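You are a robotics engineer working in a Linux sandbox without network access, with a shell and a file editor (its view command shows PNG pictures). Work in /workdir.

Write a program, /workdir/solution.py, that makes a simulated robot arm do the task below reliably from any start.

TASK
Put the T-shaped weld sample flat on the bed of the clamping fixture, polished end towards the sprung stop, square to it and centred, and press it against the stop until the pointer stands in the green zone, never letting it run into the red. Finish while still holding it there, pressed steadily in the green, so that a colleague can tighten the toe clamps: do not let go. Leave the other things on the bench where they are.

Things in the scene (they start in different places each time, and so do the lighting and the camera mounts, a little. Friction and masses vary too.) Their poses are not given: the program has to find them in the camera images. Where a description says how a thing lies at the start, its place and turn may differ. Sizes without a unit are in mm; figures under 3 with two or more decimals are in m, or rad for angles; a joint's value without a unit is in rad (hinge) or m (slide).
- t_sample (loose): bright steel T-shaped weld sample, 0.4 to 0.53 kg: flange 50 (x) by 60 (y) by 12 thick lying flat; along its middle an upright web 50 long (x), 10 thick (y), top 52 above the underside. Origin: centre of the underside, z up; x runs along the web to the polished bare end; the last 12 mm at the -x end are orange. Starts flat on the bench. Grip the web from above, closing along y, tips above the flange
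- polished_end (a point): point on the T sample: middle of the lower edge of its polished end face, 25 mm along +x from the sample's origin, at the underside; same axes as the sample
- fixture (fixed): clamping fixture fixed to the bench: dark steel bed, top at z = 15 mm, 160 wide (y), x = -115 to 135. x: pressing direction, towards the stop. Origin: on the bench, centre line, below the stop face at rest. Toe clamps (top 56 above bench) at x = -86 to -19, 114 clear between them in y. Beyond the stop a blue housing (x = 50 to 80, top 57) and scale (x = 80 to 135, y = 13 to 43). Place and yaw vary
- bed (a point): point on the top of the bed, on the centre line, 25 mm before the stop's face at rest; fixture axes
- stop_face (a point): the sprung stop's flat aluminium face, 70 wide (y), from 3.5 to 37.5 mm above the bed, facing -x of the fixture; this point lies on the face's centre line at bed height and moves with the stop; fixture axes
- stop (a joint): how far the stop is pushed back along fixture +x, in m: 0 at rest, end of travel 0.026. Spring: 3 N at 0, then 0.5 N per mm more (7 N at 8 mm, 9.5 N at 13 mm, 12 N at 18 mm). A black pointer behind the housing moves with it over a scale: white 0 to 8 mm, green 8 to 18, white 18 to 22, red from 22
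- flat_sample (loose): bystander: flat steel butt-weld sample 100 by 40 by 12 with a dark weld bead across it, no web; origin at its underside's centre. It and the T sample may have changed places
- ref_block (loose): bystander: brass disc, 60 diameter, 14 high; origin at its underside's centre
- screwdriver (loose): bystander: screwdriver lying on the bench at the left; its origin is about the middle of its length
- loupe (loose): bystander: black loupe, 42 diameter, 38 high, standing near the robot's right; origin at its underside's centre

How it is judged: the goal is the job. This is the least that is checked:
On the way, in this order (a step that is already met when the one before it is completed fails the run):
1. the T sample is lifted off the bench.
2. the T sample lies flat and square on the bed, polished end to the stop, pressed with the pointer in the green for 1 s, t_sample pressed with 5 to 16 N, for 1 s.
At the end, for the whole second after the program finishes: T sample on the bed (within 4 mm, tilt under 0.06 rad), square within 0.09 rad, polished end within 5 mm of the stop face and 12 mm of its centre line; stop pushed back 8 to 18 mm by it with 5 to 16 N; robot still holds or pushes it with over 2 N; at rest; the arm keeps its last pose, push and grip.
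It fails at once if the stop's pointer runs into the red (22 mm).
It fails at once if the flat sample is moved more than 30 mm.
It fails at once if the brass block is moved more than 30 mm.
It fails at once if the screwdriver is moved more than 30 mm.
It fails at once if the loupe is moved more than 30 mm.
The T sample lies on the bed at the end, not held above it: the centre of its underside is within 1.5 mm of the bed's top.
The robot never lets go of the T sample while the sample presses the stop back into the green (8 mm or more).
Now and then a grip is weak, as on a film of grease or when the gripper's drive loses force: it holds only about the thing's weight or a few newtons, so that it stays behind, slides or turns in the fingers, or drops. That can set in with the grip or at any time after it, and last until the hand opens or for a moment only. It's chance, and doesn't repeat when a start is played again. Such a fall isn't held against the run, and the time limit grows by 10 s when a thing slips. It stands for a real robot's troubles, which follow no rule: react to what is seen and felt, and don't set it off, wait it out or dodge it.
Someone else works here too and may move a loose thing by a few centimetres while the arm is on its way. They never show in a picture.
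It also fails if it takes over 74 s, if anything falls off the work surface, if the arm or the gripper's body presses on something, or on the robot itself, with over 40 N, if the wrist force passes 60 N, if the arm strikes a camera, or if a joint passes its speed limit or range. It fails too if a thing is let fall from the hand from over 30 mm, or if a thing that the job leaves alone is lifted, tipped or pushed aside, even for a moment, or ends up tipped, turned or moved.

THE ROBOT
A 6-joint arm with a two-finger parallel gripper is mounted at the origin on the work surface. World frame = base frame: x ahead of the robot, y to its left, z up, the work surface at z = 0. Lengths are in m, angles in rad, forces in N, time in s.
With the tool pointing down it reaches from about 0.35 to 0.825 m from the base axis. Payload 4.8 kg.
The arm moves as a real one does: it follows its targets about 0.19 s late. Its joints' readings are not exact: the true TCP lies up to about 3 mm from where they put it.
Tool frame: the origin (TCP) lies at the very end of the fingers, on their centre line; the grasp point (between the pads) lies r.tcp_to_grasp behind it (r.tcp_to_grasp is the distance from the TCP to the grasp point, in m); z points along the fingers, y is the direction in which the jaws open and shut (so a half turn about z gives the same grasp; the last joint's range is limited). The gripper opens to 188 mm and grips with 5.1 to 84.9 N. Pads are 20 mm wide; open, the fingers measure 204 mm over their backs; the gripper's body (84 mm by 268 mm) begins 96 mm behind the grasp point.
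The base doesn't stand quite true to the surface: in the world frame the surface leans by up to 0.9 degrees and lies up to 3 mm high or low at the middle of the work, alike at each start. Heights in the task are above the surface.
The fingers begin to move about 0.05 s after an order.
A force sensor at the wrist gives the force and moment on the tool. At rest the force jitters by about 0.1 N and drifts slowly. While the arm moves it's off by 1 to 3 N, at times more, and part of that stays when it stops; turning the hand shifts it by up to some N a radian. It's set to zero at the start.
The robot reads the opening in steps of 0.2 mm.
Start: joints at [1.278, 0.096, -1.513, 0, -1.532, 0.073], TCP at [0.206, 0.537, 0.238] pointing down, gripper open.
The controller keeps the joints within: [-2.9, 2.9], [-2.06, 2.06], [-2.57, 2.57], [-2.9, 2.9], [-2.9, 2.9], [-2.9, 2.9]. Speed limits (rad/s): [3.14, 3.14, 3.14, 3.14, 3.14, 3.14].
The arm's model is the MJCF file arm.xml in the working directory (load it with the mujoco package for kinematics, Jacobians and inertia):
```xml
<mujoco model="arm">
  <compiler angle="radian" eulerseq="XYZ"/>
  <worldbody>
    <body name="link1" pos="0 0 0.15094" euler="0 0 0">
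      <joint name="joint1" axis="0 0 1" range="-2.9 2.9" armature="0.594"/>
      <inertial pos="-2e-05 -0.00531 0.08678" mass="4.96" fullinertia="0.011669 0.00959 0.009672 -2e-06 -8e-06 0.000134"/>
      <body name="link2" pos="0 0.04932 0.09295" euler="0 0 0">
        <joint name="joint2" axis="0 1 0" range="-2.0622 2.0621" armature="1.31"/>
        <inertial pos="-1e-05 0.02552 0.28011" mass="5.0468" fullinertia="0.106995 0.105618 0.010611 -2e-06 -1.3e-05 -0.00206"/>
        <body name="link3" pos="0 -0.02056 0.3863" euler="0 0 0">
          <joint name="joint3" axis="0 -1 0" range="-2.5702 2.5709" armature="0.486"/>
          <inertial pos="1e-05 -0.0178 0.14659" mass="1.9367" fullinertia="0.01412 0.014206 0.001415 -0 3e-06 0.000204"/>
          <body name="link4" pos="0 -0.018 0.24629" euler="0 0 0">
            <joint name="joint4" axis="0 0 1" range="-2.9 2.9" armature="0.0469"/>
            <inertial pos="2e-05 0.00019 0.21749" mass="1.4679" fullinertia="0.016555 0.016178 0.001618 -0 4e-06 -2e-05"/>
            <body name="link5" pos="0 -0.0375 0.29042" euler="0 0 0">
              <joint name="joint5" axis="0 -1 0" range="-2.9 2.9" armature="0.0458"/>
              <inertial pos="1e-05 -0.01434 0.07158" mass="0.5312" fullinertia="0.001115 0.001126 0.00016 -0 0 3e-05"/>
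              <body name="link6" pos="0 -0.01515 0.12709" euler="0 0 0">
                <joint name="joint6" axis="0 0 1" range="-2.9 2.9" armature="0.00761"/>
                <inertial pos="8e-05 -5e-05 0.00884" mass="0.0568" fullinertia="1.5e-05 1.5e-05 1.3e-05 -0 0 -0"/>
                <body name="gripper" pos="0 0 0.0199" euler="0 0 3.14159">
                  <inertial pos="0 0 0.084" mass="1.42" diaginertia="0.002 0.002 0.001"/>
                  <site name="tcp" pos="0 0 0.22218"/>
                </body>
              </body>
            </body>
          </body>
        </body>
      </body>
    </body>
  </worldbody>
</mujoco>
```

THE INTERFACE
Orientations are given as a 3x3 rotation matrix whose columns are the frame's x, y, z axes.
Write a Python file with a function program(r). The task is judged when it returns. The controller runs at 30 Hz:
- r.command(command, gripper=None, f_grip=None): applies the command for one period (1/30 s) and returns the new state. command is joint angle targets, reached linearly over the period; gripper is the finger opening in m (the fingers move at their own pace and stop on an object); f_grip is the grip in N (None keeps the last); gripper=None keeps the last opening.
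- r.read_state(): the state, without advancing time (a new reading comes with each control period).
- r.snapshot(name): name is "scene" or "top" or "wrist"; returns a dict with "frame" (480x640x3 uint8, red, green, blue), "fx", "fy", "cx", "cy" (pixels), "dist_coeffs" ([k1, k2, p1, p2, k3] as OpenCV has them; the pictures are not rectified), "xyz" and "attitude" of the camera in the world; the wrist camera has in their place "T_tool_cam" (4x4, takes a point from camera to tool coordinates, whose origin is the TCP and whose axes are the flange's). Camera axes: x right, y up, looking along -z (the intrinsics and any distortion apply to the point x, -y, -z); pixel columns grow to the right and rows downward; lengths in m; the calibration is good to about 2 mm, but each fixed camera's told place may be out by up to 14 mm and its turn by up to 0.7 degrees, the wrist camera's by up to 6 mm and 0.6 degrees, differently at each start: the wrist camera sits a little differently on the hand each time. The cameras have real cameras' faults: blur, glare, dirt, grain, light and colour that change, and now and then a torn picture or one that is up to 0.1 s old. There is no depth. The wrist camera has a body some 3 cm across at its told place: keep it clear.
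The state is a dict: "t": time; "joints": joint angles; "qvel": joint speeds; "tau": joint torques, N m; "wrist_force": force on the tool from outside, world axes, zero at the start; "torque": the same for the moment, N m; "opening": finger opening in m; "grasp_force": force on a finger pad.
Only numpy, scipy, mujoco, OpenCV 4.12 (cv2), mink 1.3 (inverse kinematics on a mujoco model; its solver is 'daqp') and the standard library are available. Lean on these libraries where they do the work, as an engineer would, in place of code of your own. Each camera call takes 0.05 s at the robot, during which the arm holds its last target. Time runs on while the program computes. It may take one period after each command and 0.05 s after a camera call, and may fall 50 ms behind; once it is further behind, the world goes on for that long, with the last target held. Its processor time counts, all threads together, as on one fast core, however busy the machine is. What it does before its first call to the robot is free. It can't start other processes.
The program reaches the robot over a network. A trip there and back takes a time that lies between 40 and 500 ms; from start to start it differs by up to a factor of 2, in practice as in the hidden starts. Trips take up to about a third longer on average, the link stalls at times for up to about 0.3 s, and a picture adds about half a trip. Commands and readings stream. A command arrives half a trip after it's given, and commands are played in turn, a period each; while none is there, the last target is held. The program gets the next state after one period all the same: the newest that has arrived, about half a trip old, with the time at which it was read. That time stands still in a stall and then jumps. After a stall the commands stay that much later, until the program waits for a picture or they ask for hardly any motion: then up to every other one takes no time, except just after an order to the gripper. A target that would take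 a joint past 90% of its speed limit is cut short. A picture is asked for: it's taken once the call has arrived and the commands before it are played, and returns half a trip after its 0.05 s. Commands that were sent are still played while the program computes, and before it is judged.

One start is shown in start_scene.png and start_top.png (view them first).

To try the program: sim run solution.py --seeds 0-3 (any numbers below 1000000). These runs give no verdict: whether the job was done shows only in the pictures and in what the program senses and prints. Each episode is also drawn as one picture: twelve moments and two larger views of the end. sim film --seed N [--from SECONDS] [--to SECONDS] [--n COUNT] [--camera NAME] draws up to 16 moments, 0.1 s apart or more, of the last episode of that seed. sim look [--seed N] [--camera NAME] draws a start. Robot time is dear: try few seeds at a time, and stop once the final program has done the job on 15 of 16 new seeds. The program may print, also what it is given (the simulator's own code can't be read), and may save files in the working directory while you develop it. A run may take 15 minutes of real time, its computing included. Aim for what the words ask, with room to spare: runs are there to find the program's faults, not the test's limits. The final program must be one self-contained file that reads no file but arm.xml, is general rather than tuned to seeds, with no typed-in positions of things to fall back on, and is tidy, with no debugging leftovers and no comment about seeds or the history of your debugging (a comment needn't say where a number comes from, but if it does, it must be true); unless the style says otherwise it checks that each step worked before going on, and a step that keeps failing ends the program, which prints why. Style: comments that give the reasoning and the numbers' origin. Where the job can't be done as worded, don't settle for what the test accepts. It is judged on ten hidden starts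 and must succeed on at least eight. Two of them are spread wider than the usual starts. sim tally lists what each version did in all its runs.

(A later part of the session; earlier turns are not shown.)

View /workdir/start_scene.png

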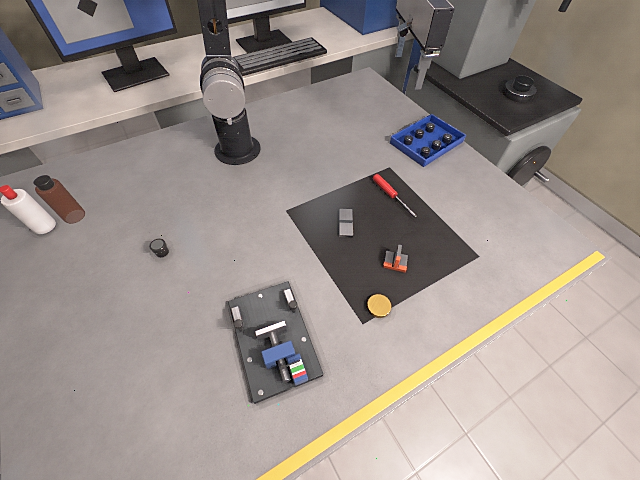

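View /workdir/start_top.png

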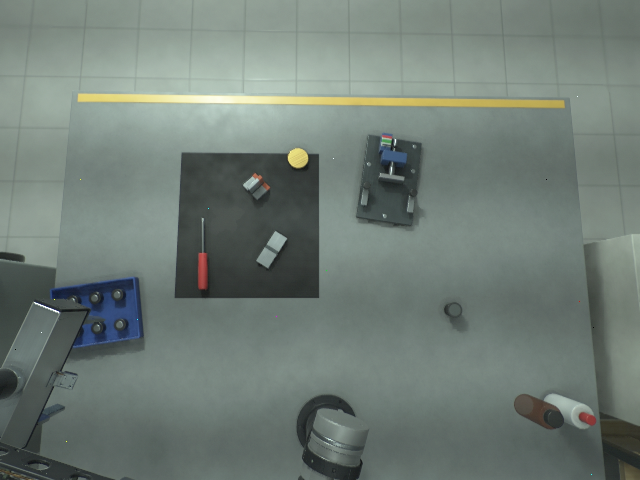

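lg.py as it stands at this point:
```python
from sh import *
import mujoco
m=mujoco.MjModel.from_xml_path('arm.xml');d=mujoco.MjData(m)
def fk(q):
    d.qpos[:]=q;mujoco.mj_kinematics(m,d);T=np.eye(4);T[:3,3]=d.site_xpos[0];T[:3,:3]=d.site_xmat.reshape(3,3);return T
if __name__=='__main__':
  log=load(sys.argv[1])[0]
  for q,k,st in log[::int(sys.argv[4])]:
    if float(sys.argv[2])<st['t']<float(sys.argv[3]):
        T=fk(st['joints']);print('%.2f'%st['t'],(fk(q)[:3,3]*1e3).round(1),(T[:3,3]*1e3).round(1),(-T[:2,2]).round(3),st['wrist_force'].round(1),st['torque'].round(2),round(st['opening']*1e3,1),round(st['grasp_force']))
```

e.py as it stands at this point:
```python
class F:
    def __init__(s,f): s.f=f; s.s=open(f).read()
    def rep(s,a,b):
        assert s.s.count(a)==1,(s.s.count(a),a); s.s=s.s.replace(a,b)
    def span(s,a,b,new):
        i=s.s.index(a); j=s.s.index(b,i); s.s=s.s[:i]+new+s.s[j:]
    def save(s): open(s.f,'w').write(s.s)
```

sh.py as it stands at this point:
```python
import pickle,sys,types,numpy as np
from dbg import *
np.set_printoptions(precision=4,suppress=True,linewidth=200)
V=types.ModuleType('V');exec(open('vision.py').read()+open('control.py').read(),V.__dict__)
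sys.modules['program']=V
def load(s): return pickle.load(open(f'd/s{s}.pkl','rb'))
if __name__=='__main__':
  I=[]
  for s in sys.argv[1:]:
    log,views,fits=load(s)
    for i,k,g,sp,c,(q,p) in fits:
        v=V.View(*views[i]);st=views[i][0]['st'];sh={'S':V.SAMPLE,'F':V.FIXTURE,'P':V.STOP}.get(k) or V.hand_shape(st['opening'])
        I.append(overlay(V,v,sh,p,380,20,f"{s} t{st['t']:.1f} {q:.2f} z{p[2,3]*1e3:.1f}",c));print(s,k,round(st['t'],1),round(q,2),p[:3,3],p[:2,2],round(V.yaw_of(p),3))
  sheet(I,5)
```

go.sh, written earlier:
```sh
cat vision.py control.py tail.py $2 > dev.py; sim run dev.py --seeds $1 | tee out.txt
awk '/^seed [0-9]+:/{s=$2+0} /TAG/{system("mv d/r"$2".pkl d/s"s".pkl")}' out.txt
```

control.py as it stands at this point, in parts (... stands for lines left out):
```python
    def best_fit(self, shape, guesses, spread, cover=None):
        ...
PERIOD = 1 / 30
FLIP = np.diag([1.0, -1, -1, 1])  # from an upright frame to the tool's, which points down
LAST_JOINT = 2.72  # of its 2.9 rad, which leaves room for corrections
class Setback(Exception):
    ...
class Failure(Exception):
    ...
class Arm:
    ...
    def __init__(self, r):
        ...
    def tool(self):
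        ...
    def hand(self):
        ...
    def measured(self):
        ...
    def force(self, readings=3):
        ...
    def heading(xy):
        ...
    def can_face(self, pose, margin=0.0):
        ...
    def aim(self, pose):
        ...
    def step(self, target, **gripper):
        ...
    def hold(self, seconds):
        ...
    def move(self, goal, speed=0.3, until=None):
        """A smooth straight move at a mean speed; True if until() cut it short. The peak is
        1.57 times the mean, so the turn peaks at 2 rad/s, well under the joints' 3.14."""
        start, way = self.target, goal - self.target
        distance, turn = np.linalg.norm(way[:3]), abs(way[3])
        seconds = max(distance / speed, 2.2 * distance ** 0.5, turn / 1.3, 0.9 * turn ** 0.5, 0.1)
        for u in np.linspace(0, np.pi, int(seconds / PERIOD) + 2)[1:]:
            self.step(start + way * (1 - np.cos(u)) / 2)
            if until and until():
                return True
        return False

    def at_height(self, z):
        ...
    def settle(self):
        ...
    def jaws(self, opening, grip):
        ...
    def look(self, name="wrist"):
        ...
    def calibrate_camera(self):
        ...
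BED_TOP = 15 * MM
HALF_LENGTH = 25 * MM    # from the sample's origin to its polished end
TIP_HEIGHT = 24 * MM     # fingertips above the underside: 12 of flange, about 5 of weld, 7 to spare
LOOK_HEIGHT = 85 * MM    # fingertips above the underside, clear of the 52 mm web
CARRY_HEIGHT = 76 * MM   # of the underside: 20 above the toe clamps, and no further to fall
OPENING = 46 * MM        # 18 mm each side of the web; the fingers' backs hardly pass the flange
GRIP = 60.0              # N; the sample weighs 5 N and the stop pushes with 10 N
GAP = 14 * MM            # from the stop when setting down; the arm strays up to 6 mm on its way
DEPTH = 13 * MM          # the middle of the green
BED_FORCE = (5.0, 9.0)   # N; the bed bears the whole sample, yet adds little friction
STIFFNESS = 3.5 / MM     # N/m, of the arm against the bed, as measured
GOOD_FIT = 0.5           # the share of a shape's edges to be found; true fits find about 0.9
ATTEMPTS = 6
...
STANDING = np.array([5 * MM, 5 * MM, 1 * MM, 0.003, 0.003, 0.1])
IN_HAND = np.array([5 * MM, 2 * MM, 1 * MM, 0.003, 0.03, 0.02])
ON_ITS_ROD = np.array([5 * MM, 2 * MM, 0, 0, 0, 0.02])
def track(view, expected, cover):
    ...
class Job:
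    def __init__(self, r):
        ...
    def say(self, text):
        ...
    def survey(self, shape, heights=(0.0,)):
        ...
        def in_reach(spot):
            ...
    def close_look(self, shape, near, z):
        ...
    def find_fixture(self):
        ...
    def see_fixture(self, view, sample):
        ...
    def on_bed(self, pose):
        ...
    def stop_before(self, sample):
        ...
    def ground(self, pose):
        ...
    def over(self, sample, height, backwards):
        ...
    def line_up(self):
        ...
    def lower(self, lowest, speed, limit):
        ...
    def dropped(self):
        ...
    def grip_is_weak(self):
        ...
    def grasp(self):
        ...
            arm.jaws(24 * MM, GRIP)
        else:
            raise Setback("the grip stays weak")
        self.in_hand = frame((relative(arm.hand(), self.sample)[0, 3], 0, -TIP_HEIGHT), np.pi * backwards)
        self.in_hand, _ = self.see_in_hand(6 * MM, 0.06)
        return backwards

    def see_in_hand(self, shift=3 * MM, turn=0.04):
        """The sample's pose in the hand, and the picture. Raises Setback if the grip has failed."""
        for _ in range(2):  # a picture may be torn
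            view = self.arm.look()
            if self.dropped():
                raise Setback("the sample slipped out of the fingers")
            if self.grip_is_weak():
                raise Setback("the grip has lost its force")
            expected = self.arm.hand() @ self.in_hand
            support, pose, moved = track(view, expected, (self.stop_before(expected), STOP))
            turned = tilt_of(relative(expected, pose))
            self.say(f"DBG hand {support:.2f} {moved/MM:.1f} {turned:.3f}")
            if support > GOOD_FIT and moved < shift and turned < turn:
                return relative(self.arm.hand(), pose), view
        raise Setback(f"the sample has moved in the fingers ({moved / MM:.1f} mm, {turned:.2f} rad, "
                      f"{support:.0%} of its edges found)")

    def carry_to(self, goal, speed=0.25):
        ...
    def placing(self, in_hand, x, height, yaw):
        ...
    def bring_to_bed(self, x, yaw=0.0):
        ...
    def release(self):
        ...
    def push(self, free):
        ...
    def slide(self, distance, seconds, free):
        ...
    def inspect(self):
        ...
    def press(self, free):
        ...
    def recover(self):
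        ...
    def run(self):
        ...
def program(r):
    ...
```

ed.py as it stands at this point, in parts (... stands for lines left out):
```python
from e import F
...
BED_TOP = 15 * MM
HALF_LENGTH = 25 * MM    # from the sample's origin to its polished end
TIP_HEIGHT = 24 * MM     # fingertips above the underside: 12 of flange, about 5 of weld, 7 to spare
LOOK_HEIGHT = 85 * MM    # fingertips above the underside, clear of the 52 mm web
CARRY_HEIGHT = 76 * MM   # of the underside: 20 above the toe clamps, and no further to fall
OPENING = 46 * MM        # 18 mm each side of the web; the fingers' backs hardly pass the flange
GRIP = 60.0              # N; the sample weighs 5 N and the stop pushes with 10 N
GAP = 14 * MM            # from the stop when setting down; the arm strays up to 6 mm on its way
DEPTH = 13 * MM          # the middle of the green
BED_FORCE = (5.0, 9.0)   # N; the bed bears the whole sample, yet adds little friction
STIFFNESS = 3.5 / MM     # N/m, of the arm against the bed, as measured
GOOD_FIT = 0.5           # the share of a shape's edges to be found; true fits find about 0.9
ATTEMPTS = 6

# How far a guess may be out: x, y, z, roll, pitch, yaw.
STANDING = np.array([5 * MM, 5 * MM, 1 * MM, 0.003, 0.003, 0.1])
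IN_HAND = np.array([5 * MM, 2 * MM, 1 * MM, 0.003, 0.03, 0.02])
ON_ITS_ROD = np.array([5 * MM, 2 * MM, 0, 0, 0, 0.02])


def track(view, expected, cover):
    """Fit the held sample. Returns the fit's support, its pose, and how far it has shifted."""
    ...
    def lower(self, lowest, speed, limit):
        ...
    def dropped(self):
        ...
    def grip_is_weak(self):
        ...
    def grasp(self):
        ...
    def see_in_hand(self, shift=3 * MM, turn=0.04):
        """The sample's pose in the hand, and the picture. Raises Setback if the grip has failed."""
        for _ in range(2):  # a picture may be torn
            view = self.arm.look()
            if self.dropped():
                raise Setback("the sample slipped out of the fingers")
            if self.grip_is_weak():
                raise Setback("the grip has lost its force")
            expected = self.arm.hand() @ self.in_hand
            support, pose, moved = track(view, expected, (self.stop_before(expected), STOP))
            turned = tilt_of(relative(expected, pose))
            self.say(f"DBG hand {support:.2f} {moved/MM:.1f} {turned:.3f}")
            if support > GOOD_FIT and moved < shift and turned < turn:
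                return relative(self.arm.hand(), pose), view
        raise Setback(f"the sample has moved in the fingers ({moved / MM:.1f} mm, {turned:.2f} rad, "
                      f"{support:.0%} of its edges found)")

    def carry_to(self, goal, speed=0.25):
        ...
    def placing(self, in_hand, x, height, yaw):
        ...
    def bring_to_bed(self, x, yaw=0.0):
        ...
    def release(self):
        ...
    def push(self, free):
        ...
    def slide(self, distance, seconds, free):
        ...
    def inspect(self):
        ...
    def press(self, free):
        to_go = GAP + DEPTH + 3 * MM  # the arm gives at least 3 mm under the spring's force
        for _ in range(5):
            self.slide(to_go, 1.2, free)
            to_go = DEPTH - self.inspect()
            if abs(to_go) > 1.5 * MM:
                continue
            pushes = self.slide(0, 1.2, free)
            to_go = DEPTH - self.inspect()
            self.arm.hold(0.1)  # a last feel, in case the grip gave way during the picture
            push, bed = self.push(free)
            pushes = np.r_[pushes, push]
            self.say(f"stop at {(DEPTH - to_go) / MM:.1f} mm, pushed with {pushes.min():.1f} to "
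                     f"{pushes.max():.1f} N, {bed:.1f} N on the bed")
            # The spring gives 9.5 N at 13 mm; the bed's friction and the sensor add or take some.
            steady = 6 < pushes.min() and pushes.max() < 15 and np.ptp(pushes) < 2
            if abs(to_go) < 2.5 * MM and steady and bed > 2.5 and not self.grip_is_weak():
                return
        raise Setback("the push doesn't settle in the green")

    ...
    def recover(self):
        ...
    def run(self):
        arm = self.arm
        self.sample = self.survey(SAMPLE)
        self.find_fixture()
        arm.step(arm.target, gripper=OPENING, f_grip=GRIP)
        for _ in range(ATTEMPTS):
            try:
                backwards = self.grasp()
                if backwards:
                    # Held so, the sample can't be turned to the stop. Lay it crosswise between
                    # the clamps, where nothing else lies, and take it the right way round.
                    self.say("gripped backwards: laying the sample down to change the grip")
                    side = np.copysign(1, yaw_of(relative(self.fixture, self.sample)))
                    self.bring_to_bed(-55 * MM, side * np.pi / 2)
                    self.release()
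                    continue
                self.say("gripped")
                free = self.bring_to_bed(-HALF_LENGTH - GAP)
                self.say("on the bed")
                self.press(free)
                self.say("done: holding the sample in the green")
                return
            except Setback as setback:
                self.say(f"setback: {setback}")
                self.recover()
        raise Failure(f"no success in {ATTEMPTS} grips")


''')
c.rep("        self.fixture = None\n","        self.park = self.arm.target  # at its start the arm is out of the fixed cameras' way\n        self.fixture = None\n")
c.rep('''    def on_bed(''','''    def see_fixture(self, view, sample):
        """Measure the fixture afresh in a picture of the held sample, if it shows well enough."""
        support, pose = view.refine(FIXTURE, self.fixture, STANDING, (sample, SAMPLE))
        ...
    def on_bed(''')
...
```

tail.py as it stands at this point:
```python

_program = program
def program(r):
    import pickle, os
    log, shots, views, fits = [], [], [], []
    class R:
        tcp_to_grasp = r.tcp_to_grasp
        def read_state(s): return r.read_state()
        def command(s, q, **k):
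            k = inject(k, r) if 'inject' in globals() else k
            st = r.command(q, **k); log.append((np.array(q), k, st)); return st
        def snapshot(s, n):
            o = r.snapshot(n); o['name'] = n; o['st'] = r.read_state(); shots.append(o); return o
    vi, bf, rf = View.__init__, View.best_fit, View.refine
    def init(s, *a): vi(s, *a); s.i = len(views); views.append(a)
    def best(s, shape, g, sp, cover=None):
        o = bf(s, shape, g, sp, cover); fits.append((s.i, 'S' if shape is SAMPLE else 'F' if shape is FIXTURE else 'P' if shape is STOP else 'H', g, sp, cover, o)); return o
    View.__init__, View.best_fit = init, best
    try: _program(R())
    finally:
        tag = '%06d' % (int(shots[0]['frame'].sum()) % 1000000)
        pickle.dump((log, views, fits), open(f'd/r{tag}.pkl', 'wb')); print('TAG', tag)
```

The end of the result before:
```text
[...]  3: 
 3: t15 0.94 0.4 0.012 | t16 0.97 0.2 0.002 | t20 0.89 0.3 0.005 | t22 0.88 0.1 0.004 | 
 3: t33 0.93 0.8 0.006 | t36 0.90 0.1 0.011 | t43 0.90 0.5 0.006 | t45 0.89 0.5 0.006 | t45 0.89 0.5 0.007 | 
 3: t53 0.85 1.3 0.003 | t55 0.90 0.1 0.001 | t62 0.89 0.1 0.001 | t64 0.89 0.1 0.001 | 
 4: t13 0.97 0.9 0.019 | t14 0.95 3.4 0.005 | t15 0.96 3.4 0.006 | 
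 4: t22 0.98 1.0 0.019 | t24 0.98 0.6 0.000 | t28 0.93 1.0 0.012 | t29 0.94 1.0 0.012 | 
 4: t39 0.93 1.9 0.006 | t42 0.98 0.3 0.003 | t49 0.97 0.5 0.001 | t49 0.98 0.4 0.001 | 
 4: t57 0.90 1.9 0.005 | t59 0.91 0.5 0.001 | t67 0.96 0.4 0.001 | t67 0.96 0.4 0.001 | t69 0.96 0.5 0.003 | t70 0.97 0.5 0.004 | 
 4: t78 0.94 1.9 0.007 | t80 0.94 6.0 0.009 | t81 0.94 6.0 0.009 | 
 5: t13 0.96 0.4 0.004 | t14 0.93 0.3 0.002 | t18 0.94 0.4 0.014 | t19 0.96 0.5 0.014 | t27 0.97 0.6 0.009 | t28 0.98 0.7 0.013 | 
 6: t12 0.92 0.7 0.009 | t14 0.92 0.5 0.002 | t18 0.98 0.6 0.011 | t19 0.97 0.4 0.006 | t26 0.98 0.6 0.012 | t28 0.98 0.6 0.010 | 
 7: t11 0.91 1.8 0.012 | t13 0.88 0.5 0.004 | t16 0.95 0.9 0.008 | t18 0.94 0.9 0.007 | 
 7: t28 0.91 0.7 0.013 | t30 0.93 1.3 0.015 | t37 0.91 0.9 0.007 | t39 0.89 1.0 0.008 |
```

```bash
cd /workdir; sed -i 's/shift=3 \* MM, turn=0.04/shift=2.4 * MM, turn=0.035/' control.py; bash go.sh 4 | grep -v 'DBG hand'; bash go.sh 8-11; python lg.py 9 20 45 8
```

```text
seed 4: ran (32.37 s, 2.58 s of it while the program computed)
  peaks (forces smoothed over 0.04 s; joint_speed as a share of its limit): {'wrist_N': 10.65, 'joint_speed': 0.35}
  printed:
     13.5 s  gripped
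     21.2 s  DBG fix 0.92 [ 0.7  0.1 -0.5] z -2.6 [ 0.004 -0.004]
     23.8 s  DBG touch [ 0.5659 -0.241   0.0381 -0.2462]
     23.8 s  on the bed
     28.5 s  DBG fix 0.93 [0.1 0.  0.2] z -2.4 [ 0.004 -0.004]
     28.5 s  DBG end 0.97 [12.7  0.1 16.4] yaw -0.003 tilt [0.004 0.001] stop 13.1
     30.4 s  DBG fix 0.93 [ 0.  -0.  -0.1] z -2.5 [ 0.002 -0.003]
     30.4 s  DBG end 0.98 [13.3  0.1 16.4] yaw -0.007 tilt [0.005 0.003] stop 13.6
     30.8 s  stop at 13.4 mm, pushed with 9.5 to 10.0 N, 5.1 N on the bed
     30.8 s  done: holding the sample in the green
    TAG 053806
seed 4 drawn, picture: /workdir/pics/film_12_4.png
1 run
seed 8: ran (46.49 s, 4.02 s of it while the program computed)
  peaks (forces smoothed over 0.04 s; joint_speed as a share of its limit): {'wrist_N': 13.95, 'joint_speed': 0.74}; upsets: ['t_sample was moved 16 mm at 3.7 s']
  printed:
     12.9 s  DBG hand 0.98 1.6 0.009
     12.9 s  gripped backwards: laying the sample down to change the grip
     14.7 s  DBG hand 0.98 1.0 0.001
     18.5 s  DBG hand 0.93 1.3 0.005
     20.0 s  DBG hand 0.96 1.4 0.003
     20.0 s  DBG fix 0.81 [2.  0.2 0.1] z 1.1 [ 0.002 -0.001]
     22.6 s  DBG touch [ 0.6271 -0.082   0.0383  1.7539]
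     31.1 s  DBG hand 0.91 1.6 0.004
     31.1 s  gripped
     34.1 s  DBG hand 0.98 0.6 0.002
     34.1 s  DBG fix 0.88 [-1.3  0.3 -0.1] z 0.9 [-0.001 -0.   ]
     36.4 s  DBG touch [ 0.6388 -0.0763  0.0391  0.179 ]
     36.4 s  on the bed
     41.0 s  DBG hand 0.98 0.8 0.004
     41.0 s  DBG fix 0.92 [-0.1  0.1  0.1] z 1.1 [ 0.002 -0.   ]
     41.0 s  DBG end 0.92 [10.8 -0.9 13.7] yaw -0.004 tilt [0.006 0.004] stop 11.9
     42.9 s  DBG hand 0.98 0.8 0.005
     42.9 s  DBG fix 0.93 [ 0.1 -0.   0.1] z 1.2 [0.003 0.001]
     42.9 s  DBG end 0.80 [12.  -0.9 13.7] yaw -0.006 tilt [0.003 0.004] stop 13.1
     44.7 s  DBG hand 0.97 0.8 0.006
     44.7 s  DBG fix 0.91 [-0.1  0.   0. ] z 1.2 [0.004 0.001]
     44.7 s  DBG end 0.80 [12.4 -0.9 13.7] yaw -0.006 tilt [0.002 0.004] stop 13.5
     45.0 s  stop at 12.9 mm, pushed with 10.7 to 11.3 N, 13.0 N on the bed
     45.0 s  done: holding the sample in the green
    TAG 024607
seed 9: ran (32.82 s, 5.8 s of it while the program computed)
  peaks (forces smoothed over 0.04 s; joint_speed as a share of its limit): {'wrist_N': 12.43, 'joint_speed': 0.34}; upsets: ['t_sample was moved 22 mm at 4.6 s']
  printed:
     15.8 s  DBG hand 0.95 1.1 0.004
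     15.8 s  gripped
     17.3 s  DBG hand 0.94 0.6 0.001
     20.9 s  DBG hand 0.91 0.6 0.008
     22.3 s  DBG hand 0.92 0.6 0.008
     22.3 s  DBG fix 0.93 [-0.2  0.9  0.3] z -0.2 [-0.003 -0.002]
     24.8 s  DBG touch [ 0.4782 -0.109   0.0382  0.1714]
     24.8 s  on the bed
     29.3 s  DBG hand 0.90 0.6 0.016
     29.3 s  DBG fix 0.92 [-0.  -0.2 -0.2] z -0.4 [-0.005 -0.002]
     29.3 s  DBG end 0.62 [12.7  1.  14.9] yaw -0.002 tilt [-0.011 -0.002] stop 13.3
     31.1 s  DBG hand 0.90 0.7 0.005
     31.1 s  DBG fix 0.92 [-0.1 -0.  -0. ] z -0.4 [-0.006 -0.002]
     31.1 s  DBG end 0.61 [13.2  0.9 14.7] yaw -0.007 tilt [-0.001  0.   ] stop 14.3
     31.3 s  stop at 13.7 mm, pushed with 10.3 to 11.3 N, 5.6 N on the bed
     31.3 s  done: holding the sample in the green
    TAG 853426
seed 10: ran (30.58 s, 2.58 s of it while the program computed)
  peaks (forces smoothed over 0.04 s; joint_speed as a share of its limit): {'wrist_N': 11.43, 'joint_speed': 0.38}
  printed:
     12.4 s  DBG hand 0.93 0.9 0.003
     12.4 s  gripped
     13.9 s  DBG hand 0.95 0.1 0.001
     18.7 s  DBG hand 0.92 0.1 0.009
     20.1 s  DBG hand 0.91 0.1 0.006
     20.1 s  DBG fix 0.91 [ 0.6 -0.1  0.1] z -2.6 [ 0.008 -0.007]
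     22.6 s  DBG touch [ 0.5162 -0.2979  0.0379 -0.1972]
     22.6 s  on the bed
     27.2 s  DBG hand 0.96 0.2 0.008
     27.2 s  DBG fix 0.89 [-0.3  0.  -0.6] z -3.2 [ 0.001 -0.007]
     27.2 s  DBG end 0.99 [12.4  0.3 17. ] yaw -0.002 tilt [-0.003  0.003] stop 12.2
     28.9 s  DBG hand 0.96 0.2 0.007
     28.9 s  DBG fix 0.91 [ 0.2  0.  -0.2] z -3.4 [-0.002 -0.007]
     28.9 s  DBG end 0.99 [12.9  0.3 17.2] yaw -0.003 tilt [-0.002  0.005] stop 12.7
     29.1 s  stop at 12.8 mm, pushed with 9.9 to 10.6 N, 9.2 N on the bed
     29.1 s  done: holding the sample in the green
    TAG 583502
seed 11: ran (43.68 s, 3.82 s of it while the program computed)
  peaks (forces smoothed over 0.04 s; joint_speed as a share of its limit): {'wrist_N': 10.59, 'joint_speed': 0.65}
  printed:
     12.8 s  DBG hand 0.99 0.7 0.010
     12.8 s  gripped backwards: laying the sample down to change the grip
     14.4 s  DBG hand 0.98 0.2 0.004
     18.2 s  DBG hand 0.90 0.3 0.006
     19.6 s  DBG hand 0.91 0.3 0.004
     19.6 s  DBG fix 0.95 [2.  1.9 0.5] z -1.6 [0.007 0.004]
     22.2 s  DBG touch [ 0.5457 -0.2442  0.0385  1.2959]
     30.5 s  DBG hand 0.93 0.8 0.011
     30.5 s  gripped
     33.4 s  DBG hand 0.97 0.7 0.009
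     33.4 s  DBG fix 0.83 [-1.2 -0.8 -0.8] z -2.4 [0.012 0.005]
     35.7 s  DBG touch [ 0.5576 -0.2446  0.0392 -0.2757]
     35.7 s  on the bed
     40.2 s  DBG hand 0.96 0.8 0.020
     40.2 s  DBG fix 0.93 [-0.5 -0.   0.1] z -2.4 [0.01  0.005]
     40.2 s  DBG end 0.92 [12.4 -1.3 17.1] yaw -0.004 tilt [0.007 0.003] stop 12.3
     41.9 s  DBG hand 0.96 0.8 0.021
     41.9 s  DBG fix 0.93 [ 0.1 -0.  -0.2] z -2.5 [0.008 0.006]
     41.9 s  DBG end 0.91 [12.9 -1.2 17.3] yaw -0.004 tilt [0.008 0.003] stop 12.8
     42.2 s  stop at 12.9 mm, pushed with 9.7 to 10.4 N, 5.6 N on the bed
     42.2 s  done: holding the sample in the green
    TAG 705571
seed 8 drawn, picture: /workdir/pics/film_16_8.png
seed 9 drawn, picture: /workdir/pics/film_16_9.png
seed 10 drawn, picture: /workdir/pics/film_16_10.png
seed 11 drawn, picture: /workdir/pics/film_16_11.png
4 run
20.16 [ 478.1 -109.7   69. ] [ 481.6 -110.3   82.5] [-0.007  0.002] [-0.4 -1.8 -7.6] [-0.06 -0.01  0.05] 9.6 60
20.43 [ 478.1 -109.7   69. ] [ 476.9 -109.4   70.2] [ 0.004 -0.001] [-1.6 -1.3 -7.1] [-0.01 -0.02  0.06] 9.6 60
21.19 [ 478.1 -109.7   63.5] [ 478.1 -109.6   69. ] [0. 0.] [-1.8 -2.  -6.8] [-0.03  0.04  0.04] 9.6 60
21.45 [ 478.1 -109.7   47. ] [ 478.5 -109.6   67.4] [-0.001  0.   ] [-2.2 -1.9 -5.7] [-0.01  0.03  0.05] 9.6 60
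21.73 [ 478.1 -109.7   47. ] [ 477.7 -109.5   51.2] [ 0.001 -0.   ] [-1.8 -1.7 -7.8] [-0.02  0.04  0.06] 9.6 60
21.99 [ 478.1 -109.7   47. ] [ 478.2 -109.9   47.4] [-0.  0.] [-2.  -1.5 -6.9] [-0.02  0.03  0.04] 9.6 60
22.77 [ 477.9 -109.3   46. ] [ 478.1 -109.9   47. ] [-0.  0.] [-1.8 -1.6 -6.9] [-0.02  0.04  0.03] 9.6 60
23.02 [ 477.8 -108.9   44. ] [ 478.1 -109.9   46.8] [-0.  0.] [-1.8 -1.6 -6.7] [-0.03  0.02  0.05] 9.6 60
23.28 [ 477.8 -108.9   42.7] [ 477.6 -109.8   44.6] [0. 0.] [-1.9 -1.5 -6.8] [-0.02  0.04  0.04] 9.6 60
23.56 [ 477.8 -108.9   41.3] [ 477.7 -109.5   43.2] [-0.  0.] [-1.7 -1.5 -6.6] [-0.02  0.02  0.04] 9.6 60
23.82 [ 477.8 -108.9   40. ] [ 477.8 -109.    41.9] [-0.  0.] [-2.1 -1.7 -6.9] [-0.02  0.03  0.03] 9.6 60
24.09 [ 477.8 -108.9   38.7] [ 477.8 -108.9   40.5] [0. 0.] [-1.9 -2.  -6.9] [0.   0.03 0.04] 9.6 60
24.36 [ 477.8 -108.9   37.3] [ 477.8 -108.9   39.2] [0. 0.] [-1.7 -2.1 -6.9] [-0.01  0.05  0.06] 9.6 60
24.62 [ 477.8 -108.9   36. ] [ 477.8 -108.9   38.2] [0. 0.] [-2.3 -1.5 -3.9] [0.08 0.23 0.05] 9.6 60
24.90 [ 479.1 -108.7   38.2] [ 478.4 -109.1   38.2] [-0.001  0.001] [-4.4 -0.9  6.7] [0.25 0.76 0.05] 9.6 60
25.17 [ 481.7 -108.2   38.6] [ 478.4 -109.1   38.2] [-0.001  0.001] [-4.5 -0.9  6.8] [0.26 0.77 0.07] 9.6 60
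25.43 [ 484.3 -107.7   39. ] [ 480.  -109.    38.2] [-0.001  0.001] [-5.5 -2.3 10.9] [-0.04  0.94  0.05] 9.6 60
25.70 [ 486.9 -107.3   39.4] [ 482.4 -108.6   38.2] [-0.     0.001] [-4.5 -2.9  8.7] [-0.1   0.79  0.06] 9.6 60
25.97 [ 489.5 -106.8   39.8] [ 484.6 -108.1   38.2] [0.    0.001] [-4.7 -2.5  7. ] [-0.09  0.69  0.05] 9.6 60
26.23 [ 492.1 -106.4   40.1] [ 487.  -107.6   38.2] [0.001 0.001] [-4.4 -2.2  5.4] [-0.08  0.62  0.03] 9.6 60
26.50 [ 494.7 -105.9   40.3] [ 489.4 -107.1   38.2] [0.002 0.   ] [-3.4 -2.3  1.6] [-0.18  0.38  0.05] 9.6 60
26.77 [ 497.3 -105.5   40.3] [ 491.2 -106.    38.3] [ 0.005 -0.001] [-5.9 -3.  -4.1] [-0.38  0.73  0.05] 9.6 60
27.02 [ 499.8 -105.    40. ] [ 493.8 -105.4   38.6] [ 0.005 -0.002] [-7.  -2.6 -7.7] [-0.23  1.09  0.05] 9.6 60
27.29 [ 502.4 -104.6   39.6] [ 496.5 -105.    39. ] [ 0.004 -0.001] [-8.1 -3.  -6.7] [-0.3   1.38  0.04] 9.6 60
27.56 [ 505.  -104.1   39.3] [ 498.7 -104.6   38.9] [ 0.004 -0.001] [-9.  -3.2 -5.2] [-0.35  1.58  0.04] 9.6 60
27.82 [ 507.3 -103.7   39. ] [ 500.5 -104.1   38.4] [ 0.006 -0.001] [-9.6 -3.5 -5.3] [-0.42  1.78  0.06] 9.6 60
28.09 [ 507.3 -103.7   38.8] [ 502.6 -103.7   38.3] [ 0.006 -0.001] [-11.6  -3.7  -3.3] [-0.48  2.07  0.06] 9.6 60
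28.35 [ 507.3 -103.7   38.8] [ 503.1 -103.6   38.3] [ 0.006 -0.001] [-11.6  -4.   -2.4] [-0.56  2.12  0.06] 9.6 60
28.62 [ 507.3 -103.7   38.7] [ 503.1 -103.6   38.3] [ 0.006 -0.001] [-11.6  -4.2  -2.5] [-0.58  2.11  0.07] 9.6 60
28.89 [ 507.3 -103.7   38.7] [ 503.2 -103.6   38.3] [ 0.006 -0.001] [-11.9  -4.2  -2.4] [-0.56  2.17  0.06] 9.6 60
29.73 [ 507.3 -103.7   38.7] [ 503.8 -103.5   38.2] [ 0.004 -0.001] [-12.1  -3.6  -2.5] [-0.49  2.29  0.08] 9.6 60
30.00 [ 507.3 -103.7   38.6] [ 503.8 -103.5   38.3] [ 0.004 -0.001] [-12.2  -3.7  -2.4] [-0.51  2.28  0.06] 9.6 60
30.27 [ 507.3 -103.7   38.6] [ 504.  -103.5   38.2] [ 0.003 -0.001] [-12.3  -3.4  -2.1] [-0.39  2.35  0.06] 9.6 60
30.53 [ 507.3 -103.7   38.6] [ 504.2 -103.5   38.2] [ 0.003 -0.001] [-12.8  -3.   -1.8] [-0.32  2.43  0.06] 9.6 60
31.27 [ 507.3 -103.7   38.6] [ 504.5 -103.4   38.2] [ 0.002 -0.001] [-13.1  -2.2  -1.4] [-0.18  2.54  0.05] 9.6 60
```

```bash
cd /workdir; python lg.py 8 36 46 12; cat > ed.py <<'E'
from e import F
c=F('control.py')
c.rep("        distance, turn = np.linalg.norm(way[:3]), abs(way[3])\n","        distance = np.linalg.norm(way[:3])\n        turn = abs(way[3] - self.heading(goal) + self.heading(start))\n")
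c.rep("so the turn peaks at 2 rad/s, well under the joints' 3.14.","so the last joint peaks at 2 rad/s, well under its 3.14.")
c.rep("steady and bed > 2.5 and","steady and 2.5 < bed < 12 and")
c.save()
t=F('tail.py');t.rep("st = r.command(q, **k);","st = spoof(r.command(q, **k));");t.rep("return r.read_state()","return spoof(r.read_state())");t.rep("_program = program\n","_program = program\nspoof = lambda s: s\n");t.save()
E
python ed.py
cat > inj_drop.py <<'E'
J={}
_ji=Job.__init__
def _i(s,r): _ji(s,r); J['j']=s
Job.__init__=_i
def inject(k,r):
    j=J.get('j')
    if j and j.in_hand is not None and 'n' not in J and j.arm.target[2]>.095 and np.linalg.norm(j.arm.target[:2]-j.sample[:2,3])>.12:
        J['n']=0; print('INJECT drop'); return dict(gripper=.016)
    if 'n' in J:
        J['n']+=1
        if J['n']==8: return dict(gripper=0.)
    return k
E
cat > inj_press.py <<'E'
J={}
_ji=Job.__init__
def _i(s,r): _ji(s,r); J['j']=s
Job.__init__=_i
def inject(k,r):
    j=J.get('j')
    if 'gripper' in k: J['on']=False
    if j and j.in_hand is not None and 'n' not in J and j.resting and j.on_bed(j.arm.hand()) and relative(j.fixture,j.arm.hand())[0,3]>-.024:
        J['n']=0; J['on']=True; print('INJECT grease'); return dict(gripper=.0104,f_grip=5.1)
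    return k
def spoof(s): return dict(s,grasp_force=60.) if J.get('on') else s
E
bash go.sh 12 inj_drop.py | grep -v 'DBG fix'; bash go.sh 13 inj_press.py| grep -v 'DBG fix'
```

```text
36.01 [638.4 -76.5  38. ] [638.5 -76.3  40.1] [-0. -0.] [-1.8  4.  -5.5] [-0.01  0.05 -0.04] 9.6 60
36.42 [638.4 -76.5  39.2] [638.8 -76.3  39.1] [-0.001  0.   ] [-2.9  4.1  0.7] [ 0.11  0.46 -0.05] 9.6 60
36.83 [642.3 -75.9  39.4] [639.1 -76.4  39. ] [-0.001  0.   ] [-4.   4.4  6.3] [ 0.21  0.79 -0.03] 9.6 60
37.23 [646.2 -75.2  39.9] [641.4 -76.5  39. ] [-0.  0.] [-4.5  3.6  9.1] [ 0.12  0.98 -0.03] 9.6 60
37.62 [650.1 -74.5  40.5] [644.9 -76.7  39. ] [0.001 0.   ] [-4.3  3.6  7.3] [ 0.11  0.86 -0.04] 9.6 60
38.02 [654.  -73.8  40.8] [648.5 -76.9  39. ] [0.001 0.   ] [-4.   3.9  5.5] [ 0.11  0.75 -0.04] 9.6 60
38.42 [657.9 -73.1  41. ] [652.3 -76.9  39. ] [0.002 0.   ] [-2.9  3.8  2.6] [ 0.03  0.55 -0.03] 9.6 60
38.83 [661.8 -72.4  41. ] [655.3 -74.3  39. ] [0.005 0.   ] [-7.2  1.9 -0.1] [-0.4   1.44 -0.05] 9.6 60
39.20 [665.7 -71.8  41. ] [658.3 -73.7  39. ] [0.006 0.   ] [-9.1  2.   0.9] [-0.43  1.78 -0.05] 9.6 60
39.62 [668.  -71.4  41. ] [661.7 -73.1  39. ] [0.006 0.   ] [-11.    1.5   2. ] [-0.42  2.19 -0.04] 9.6 60
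40.02 [668.  -71.4  41. ] [663.3 -72.8  39. ] [0.006 0.   ] [-11.9   1.5   2.6] [-0.42  2.39 -0.05] 9.6 60
40.42 [668.  -71.4  41. ] [663.3 -72.8  39. ] [0.006 0.   ] [-11.9   1.5   2.7] [-0.42  2.39 -0.03] 9.6 60
41.36 [669.6 -71.1  41. ] [663.3 -72.8  39. ] [0.006 0.   ] [-11.9   1.5   2.7] [-0.41  2.37 -0.05] 9.6 60
41.76 [669.6 -71.1  41. ] [663.3 -72.8  39. ] [0.006 0.   ] [-11.8   1.6   2.6] [-0.42  2.39 -0.05] 9.6 60
42.16 [669.6 -71.1  41. ] [663.7 -72.7  39. ] [0.005 0.   ] [-12.4   2.2   3.2] [-0.3   2.54 -0.03] 9.6 60
42.56 [669.6 -71.1  41. ] [664.2 -72.7  39. ] [0.004 0.   ] [-12.6   2.4   3.7] [-0.19  2.7  -0.04] 9.6 60
43.48 [669.6 -71.1  41.1] [664.5 -72.6  39. ] [0.003 0.   ] [-12.8   2.8   4. ] [-0.08  2.85 -0.04] 9.6 60
43.88 [669.6 -71.1  41.1] [664.7 -72.6  39. ] [0.002 0.   ] [-13.    3.2   4.3] [-0.04  2.93 -0.03] 9.6 60
44.27 [669.6 -71.1  41.3] [664.8 -72.6  39. ] [0.002 0.   ] [-13.2   3.4   6.1] [ 0.03  2.97 -0.04] 9.6 60
seed 12: ran (45.88 s, 4.72 s of it while the program computed)
  peaks (forces smoothed over 0.04 s; joint_speed as a share of its limit): {'wrist_N': 11.54, 'joint_speed': 0.62}
  printed:
     13.1 s  DBG hand 0.97 1.1 0.006
     13.1 s  gripped
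     14.7 s  DBG hand 0.98 1.1 0.002
    INJECT drop
     16.7 s  setback: the sample slipped out of the fingers
     25.7 s  DBG hand 0.95 0.9 0.004
     25.7 s  gripped
     28.1 s  DBG hand 0.97 0.8 0.003
     32.0 s  DBG hand 0.88 0.6 0.015
     33.3 s  DBG hand 0.89 0.5 0.009
     35.8 s  DBG touch [ 0.6306 -0.2065  0.0382 -0.1832]
     35.8 s  on the bed
     40.3 s  DBG hand 0.86 0.6 0.008
     40.3 s  DBG end 0.84 [11.1 -1.1 16.4] yaw -0.011 tilt [-0.006 -0.007] stop 10.9
     42.2 s  DBG hand 0.90 1.0 0.012
     42.2 s  DBG end 0.82 [11.3 -0.8 16. ] yaw -0.003 tilt [ 0.011 -0.008] stop 12.0
     44.0 s  DBG hand 0.85 0.6 0.002
     44.0 s  DBG end 0.82 [12.6 -0.9 16.3] yaw -0.006 tilt [-0.003 -0.007] stop 12.6
     44.4 s  stop at 12.6 mm, pushed with 10.6 to 11.5 N, 9.0 N on the bed
     44.4 s  done: holding the sample in the green
    TAG 894506
seed 12 drawn, picture: /workdir/pics/film_17_12.png
1 run
seed 13: ran (51.8 s, 5.03 s of it while the program computed)
  peaks (forces smoothed over 0.04 s; joint_speed as a share of its limit): {'wrist_N': 10.61, 'joint_speed': 0.36}; upsets: ['t_sample was moved 32 mm at 3.9 s']
  printed:
     15.4 s  DBG hand 0.97 1.1 0.001
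     15.4 s  gripped
     17.9 s  DBG hand 0.97 0.8 0.001
     21.9 s  DBG hand 0.94 0.3 0.022
     23.5 s  DBG hand 0.95 0.4 0.020
     26.0 s  DBG touch [ 0.524  -0.2351  0.0386 -0.141 ]
     26.0 s  on the bed
    INJECT grease
     30.6 s  DBG hand 0.50 10.4 0.007
     31.1 s  DBG hand 0.42 1.4 0.015
     31.1 s  setback: the sample has moved in the fingers (1.4 mm, 0.01 rad, 42% of its edges found)
     39.1 s  DBG hand 0.92 0.4 0.018
     39.1 s  gripped
     41.2 s  DBG hand 0.90 0.3 0.002
     43.6 s  DBG touch [ 0.5237 -0.235   0.039  -0.1416]
     43.6 s  on the bed
     48.2 s  DBG hand 0.93 0.3 0.004
     48.2 s  DBG end 0.84 [12.5  0.3 14.6] yaw 0.001 tilt [-0.03   0.001] stop 12.1
     49.9 s  DBG hand 0.93 0.3 0.003
     49.9 s  DBG end 0.86 [13.   0.3 14.5] yaw 0.001 tilt [-0.032  0.002] stop 12.6
     50.3 s  stop at 12.8 mm, pushed with 9.4 to 10.2 N, 5.4 N on the bed
     50.3 s  done: holding the sample in the green
    TAG 376802
seed 13 drawn, picture: /workdir/pics/film_18_13.png
1 run
```

```bash
cd /workdir; grep 'DBG fix' out.txt; cat > ed.py <<'E'
from e import F
c=F('control.py')
c.rep("ATTEMPTS = 6","SURE_FIT = 0.65          # for the held sample: fits to one that had slid away found up to 0.5\nATTEMPTS = 6")
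c.rep("if support > GOOD_FIT and moved","if support > SURE_FIT and moved")
c.rep("        support, pose = view.refine(FIXTURE, self.fixture, STANDING","        level = frame(self.fixture[:3, 3], yaw_of(self.fixture))  # so that no tilt builds up\n        support, pose = view.refine(FIXTURE, level, STANDING")
c.rep("1 * MM, 0.003, 0.003, 0.1])","1 * MM, 0.002, 0.002, 0.1])")
c.save()
E
python ed.py; cat > t3.py <<'E'
from sh import *
import glob,time
ok=lambda s:s[0]>.2 and .3<np.hypot(*s[:2])<.92
def go(s,tag):
    cam=V.frame(s['xyz']);cam[:3,:3]=s['attitude'];v=V.View(s,cam)
    for sh in (V.SAMPLE,V.FIXTURE):
        t=time.time();f=v.search(sh,0,ok);print(tag,'%.2f'%f[0][0],f[0][1][:2,3],round(V.yaw_of(f[0][1]),2),'%.1fs'%(time.time()-t),end=' | ')
    print()
o=pickle.load(open(glob.glob('d/probe*')[0],'rb'));go(o['top'],'top');go(o['scene'],'scene')
go(dict(o['scene'],frame=cv2.imread('start_scene.png')[...,::-1]),'start scene')
for s in range(14):
    log,views,fits=load(s);out=[]
    for i,k,g,sp,c,(q,p) in fits:
        if k in 'SF' and views[i][0]['st']['opening']>.02:
            v=V.View(*views[i]);sh=V.SAMPLE if k=='S' else V.FIXTURE
            f=v.search(sh,.015*(p[2,3]>.007),lambda x:np.linalg.norm(x[:2]-p[:2,3])<.17);q,_=v.best_fit(sh,[b for a,b in f[:3]],V.STANDING);out.append('%s %.2f/%.2f'%(k,f[0][0],q))
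        if k=='H': out.append('H %.2f %s'%(q,(p[:3,3]*1e3).round(1)))
    print(s,out)
E
python t3.py; cat vision.py control.py | grep -v DBG > solution.py; python -m pyflakes solution.py; awk 'length>110' solution.py; sed -n '/^# -* the job/,/# ---- holding/p' solution.py
```

```text
     23.5 s  DBG fix 0.92 [-0.2  1.1  0.4] z 0.5 [0.004 0.003]
     41.2 s  DBG fix 0.92 [-0.2  0.1  0.1] z 0.6 [0.009 0.002]
     48.2 s  DBG fix 0.89 [0.1 0.  0.4] z 1.0 [0.012 0.   ]
     49.9 s  DBG fix 0.88 [ 0.1 -0.   0.1] z 1.1 [ 0.013 -0.001]
top 0.19 [0.596  0.1473] 1.57 0.5s | top 0.66 [ 0.6082 -0.2587] -0.31 0.4s | 
scene 0.24 [0.5713 0.1525] 1.68 0.5s | scene 0.67 [ 0.5914 -0.2594] -0.31 0.9s | 
start scene 0.55 [0.6511 0.2077] 2.41 0.5s | start scene 0.55 [ 0.6676 -0.1872] -0.1 1.0s | 
0 ['H 0.69 [-1.6  1.8 -4.2]', 'F 0.63/0.93', 'S 0.22/0.90']
1 ['H 0.73 [-0.8 -3.9 -2.5]', 'F 0.43/0.91', 'S 0.63/0.99']
2 ['H 0.71 [-2.9  0.9  0.9]', 'F 0.31/0.84', 'S 0.48/0.93']
3 ['H 0.87 [ 1.9  0.  -3.8]', 'F 0.39/0.88', 'S 0.61/0.90', 'S 0.74/0.99', 'S 0.61/0.97', 'S 0.64/0.94']
4 ['H 0.79 [2.8 0.5 2.3]', 'F 0.61/0.92', 'S 0.77/1.00']
5 ['H 0.91 [5.9 1.2 1.8]', 'F 0.67/0.93', 'S 0.69/0.96']
6 ['H 0.84 [ 1.   1.7 -5.2]', 'F 0.53/0.93', 'S 0.75/0.99']
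7 ['H 0.76 [ 1.3 -0.9 -3.2]', 'F 0.44/0.84', 'S 0.76/0.96', 'S 0.66/0.91']
8 ['H 0.71 [ 0.2 -2.6 -0. ]', 'F 0.55/0.95', 'S 0.74/0.93', 'S 0.72/0.96']
9 ['H 0.83 [ 1.9  2.5 -2.2]', 'F 0.57/0.89', 'S 0.78/0.92', 'S 0.77/0.98']
10 ['H 0.89 [-1.6 -3.5  0.2]', 'F 0.60/0.87', 'S 0.72/0.97']
11 ['H 0.89 [-3.   1.5 -0.3]', 'F 0.57/0.88', 'S 0.82/0.91', 'S 0.72/0.95']
12 ['H 0.87 [ 3.4 -1.  -4.7]', 'F 0.51/0.89', 'S 0.61/0.97', 'S 0.73/0.96', 'S 0.73/1.00']
13 ['H 0.84 [ 1.7  3.1 -3. ]', 'F 0.61/0.89', 'S 0.60/0.94', 'S 0.81/0.99', 'S 0.78/0.97']
# ---------------------------------------------------------------- the job

# Heights count from z = 0: the bench and the bed were seen and felt within 3 mm of where
# that puts them, and every clearance below is larger.
BED_TOP = 15 * MM
HALF_LENGTH = 25 * MM    # from the sample's origin to its polished end
TIP_HEIGHT = 24 * MM     # fingertips above the underside: 12 of flange, about 5 of weld, 7 to spare
LOOK_HEIGHT = 85 * MM    # fingertips above the underside, clear of the 52 mm web
CARRY_HEIGHT = 76 * MM   # of the underside: 20 above the toe clamps, and no further to fall
OPENING = 46 * MM        # 18 mm each side of the web; the fingers' backs hardly pass the flange
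GRIP = 60.0              # N; the sample weighs 5 N and the stop pushes with 10 N
GAP = 14 * MM            # from the stop when setting down; the arm strays up to 6 mm on its way
DEPTH = 13 * MM          # the middle of the green
BED_FORCE = (5.0, 9.0)   # N; the bed bears the whole sample, yet adds little friction
STIFFNESS = 3.5 / MM     # N/m, of the arm against the bed, as measured
GOOD_FIT = 0.5           # the share of a shape's edges to be found; true fits find about 0.9
SURE_FIT = 0.65          # for the held sample: fits to one that had slid away found up to 0.5
ATTEMPTS = 6

# How far a guess may be out: x, y, z, roll, pitch, yaw.
STANDING = np.array([5 * MM, 5 * MM, 1 * MM, 0.002, 0.002, 0.1])
IN_HAND = np.array([5 * MM, 2 * MM, 1 * MM, 0.003, 0.03, 0.02])
ON_ITS_ROD = np.array([5 * MM, 2 * MM, 0, 0, 0, 0.02])


def track(view, expected, cover):
    """Fit the held sample. Returns the fit's support, its pose, and how far it has shifted."""
    support, pose = view.refine(SAMPLE, expected, IN_HAND, cover)
    slips = ((-4, 0), (4, 0), (-9, 0), (0, -6), (0, -12))
    rival = view.best_fit(SAMPLE, [expected @ frame((x * MM, 0, z * MM)) for x, z in slips], IN_HAND, cover)
    if rival[0] > support + 0.08:  # a wrong fit can win by a few edge points, but hardly by more
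        support, pose = rival
    # Along the line of sight a fit wanders by some 3 mm with the light on the bevels. That
    # part counts for little in the shift, and is taken out of the pose.
    offset, sight = pose[:3, 3] - expected[:3, 3], pose[:3, 3] - view.eye
    pose[:3, 3] -= sight * offset[2] / sight[2]
    return support, pose, np.hypot(np.linalg.norm(pose[:3, 3] - expected[:3, 3]), 0.3 * offset[2])


class Job:
    def __init__(self, r):
        self.arm = Arm(r)
        self.park = self.arm.target  # at its start the arm is out of the fixed cameras' way
        self.fixture = None
        self.sample = None    # its pose when it was last seen or felt
        self.in_hand = None   # its pose in the hand's frame; None with the hand open
        self.resting = True   # whether it stands on the bench or the bed

    def say(self, text):
        print(f"{self.arm.state['t']:5.1f} s  {text}")

    # ---- finding things

    def survey(self, shape, heights=(0.0,)):
        """A rough pose from the fixed cameras. Wrong matches score up to about 0.15, right ones
        0.4 and more unless there is glare, so a score between asks for the other camera."""
        def in_reach(spot):
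            return spot[0] > 0.2 and 0.3 < np.hypot(*spot[:2]) < 0.92

        best = (0.0, None)
        for name in ("top", "scene", "top", "scene"):
            view = self.arm.look(name)
            for z in heights:
                best = max([best] + view.search(shape, z, in_reach)[:1], key=lambda item: item[0])
            if best[0] > (0.35 if name == "top" else 0.2):
                break
        if best[0] < 0.1:
            raise Failure(f"the fixed cameras show no {'upright sample' if shape is SAMPLE else 'fixture'}")
        return best[1]

    def close_look(self, shape, near, z):
        """A thing's exact pose from the wrist camera; None if it isn't seen near there."""
        for _ in range(2):  # a picture may be torn
            view = self.arm.look()
            rough = view.search(shape, z, lambda spot: np.linalg.norm(spot[:2] - near[:2, 3]) < 0.17)
            guesses = [pose for score, pose in rough[:3] if score > 0.08]
            if guesses:
                support, pose = view.best_fit(shape, guesses, STANDING)
                if support > GOOD_FIT:
                    return pose
        return None

    def find_fixture(self):
        arm = self.arm
        calibrated = arm.calibrate_camera()
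        rough = self.survey(FIXTURE)
        for viewpoint in ((-0.02, 0, 0.13), (-0.05, 0.04, 0.15)):  # the second, in case of glare
            arm.move(arm.aim(rough @ frame(viewpoint)))
            arm.settle()
            calibrated = calibrated or arm.calibrate_camera()
            self.fixture = self.close_look(FIXTURE, rough, 0.0)
            if self.fixture is not None:
                return
        raise Failure("the wrist camera can't make out the fixture")

    def see_fixture(self, view, sample):
        """Measure the fixture afresh in a picture of the held sample, if it shows well enough."""
        level = frame(self.fixture[:3, 3], yaw_of(self.fixture))  # so that no tilt builds up
        support, pose = view.refine(FIXTURE, level, STANDING, (sample, SAMPLE))
        if support > GOOD_FIT and np.linalg.norm(pose[:3, 3] - self.fixture[:3, 3]) < 6 * MM:
            self.fixture = pose

    def on_bed(self, pose):
        x, y = relative(self.fixture, pose)[:2, 3] / MM
        return -115 < x < 135 and abs(y) < 80

    def stop_before(self, sample):
        """Where the stop must be with the sample at that pose."""
        end = relative(self.fixture, sample)[0, 3] + HALF_LENGTH
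        return self.fixture @ frame((np.clip(end, 0, 26 * MM) * self.on_bed(sample), 0, 0))

    def ground(self, pose):
        return BED_TOP if self.on_bed(pose) else 0.0

    def over(self, sample, height, backwards):
        """The target with the fingertips that high above the underside of the standing sample."""
        pose = frame((*sample[:2, 3], self.ground(sample) + height), yaw_of(sample) + np.pi * backwards)
        # 3 mm behind the middle, the fingers leave the orange's border in the camera's sight.
        return self.arm.aim(pose @ frame((-3 * MM, 0, 0)))

    def line_up(self):
        """Bring the open hand over the sample, looking again after each move, since someone may
        shift it. Returns whether the last joint's range makes the hand face backwards."""
        arm = self.arm
        backwards = not arm.can_face(self.sample)
        for _ in range(6):
            goal = self.over(self.sample, LOOK_HEIGHT, backwards)
            if arm.target[2] < goal[2]:
                arm.move(arm.at_height(goal[2]))
            arm.move(goal)
            arm.settle()
            seen = self.close_look(SAMPLE, self.sample, goal[2] - LOOK_HEIGHT)
            if seen is None:
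                self.say("the sample isn't under the hand: asking the fixed cameras")
                arm.move(arm.at_height(self.park[2]))
                arm.move(self.park)
                arm.settle()
                seen = self.survey(SAMPLE, (0.0, BED_TOP))
            self.sample = seen
            if not arm.can_face(seen @ frame(yaw=np.pi * backwards), margin=-0.1):
                backwards = not backwards
            error = self.over(seen, LOOK_HEIGHT, backwards) - arm.target
            if np.linalg.norm(error[:2]) < 25 * MM and abs(error[2]) < MM and abs(error[3]) < 0.2:
                return backwards
        raise Failure("the hand can't be lined up with the sample")

    # ---- holding the sample
```

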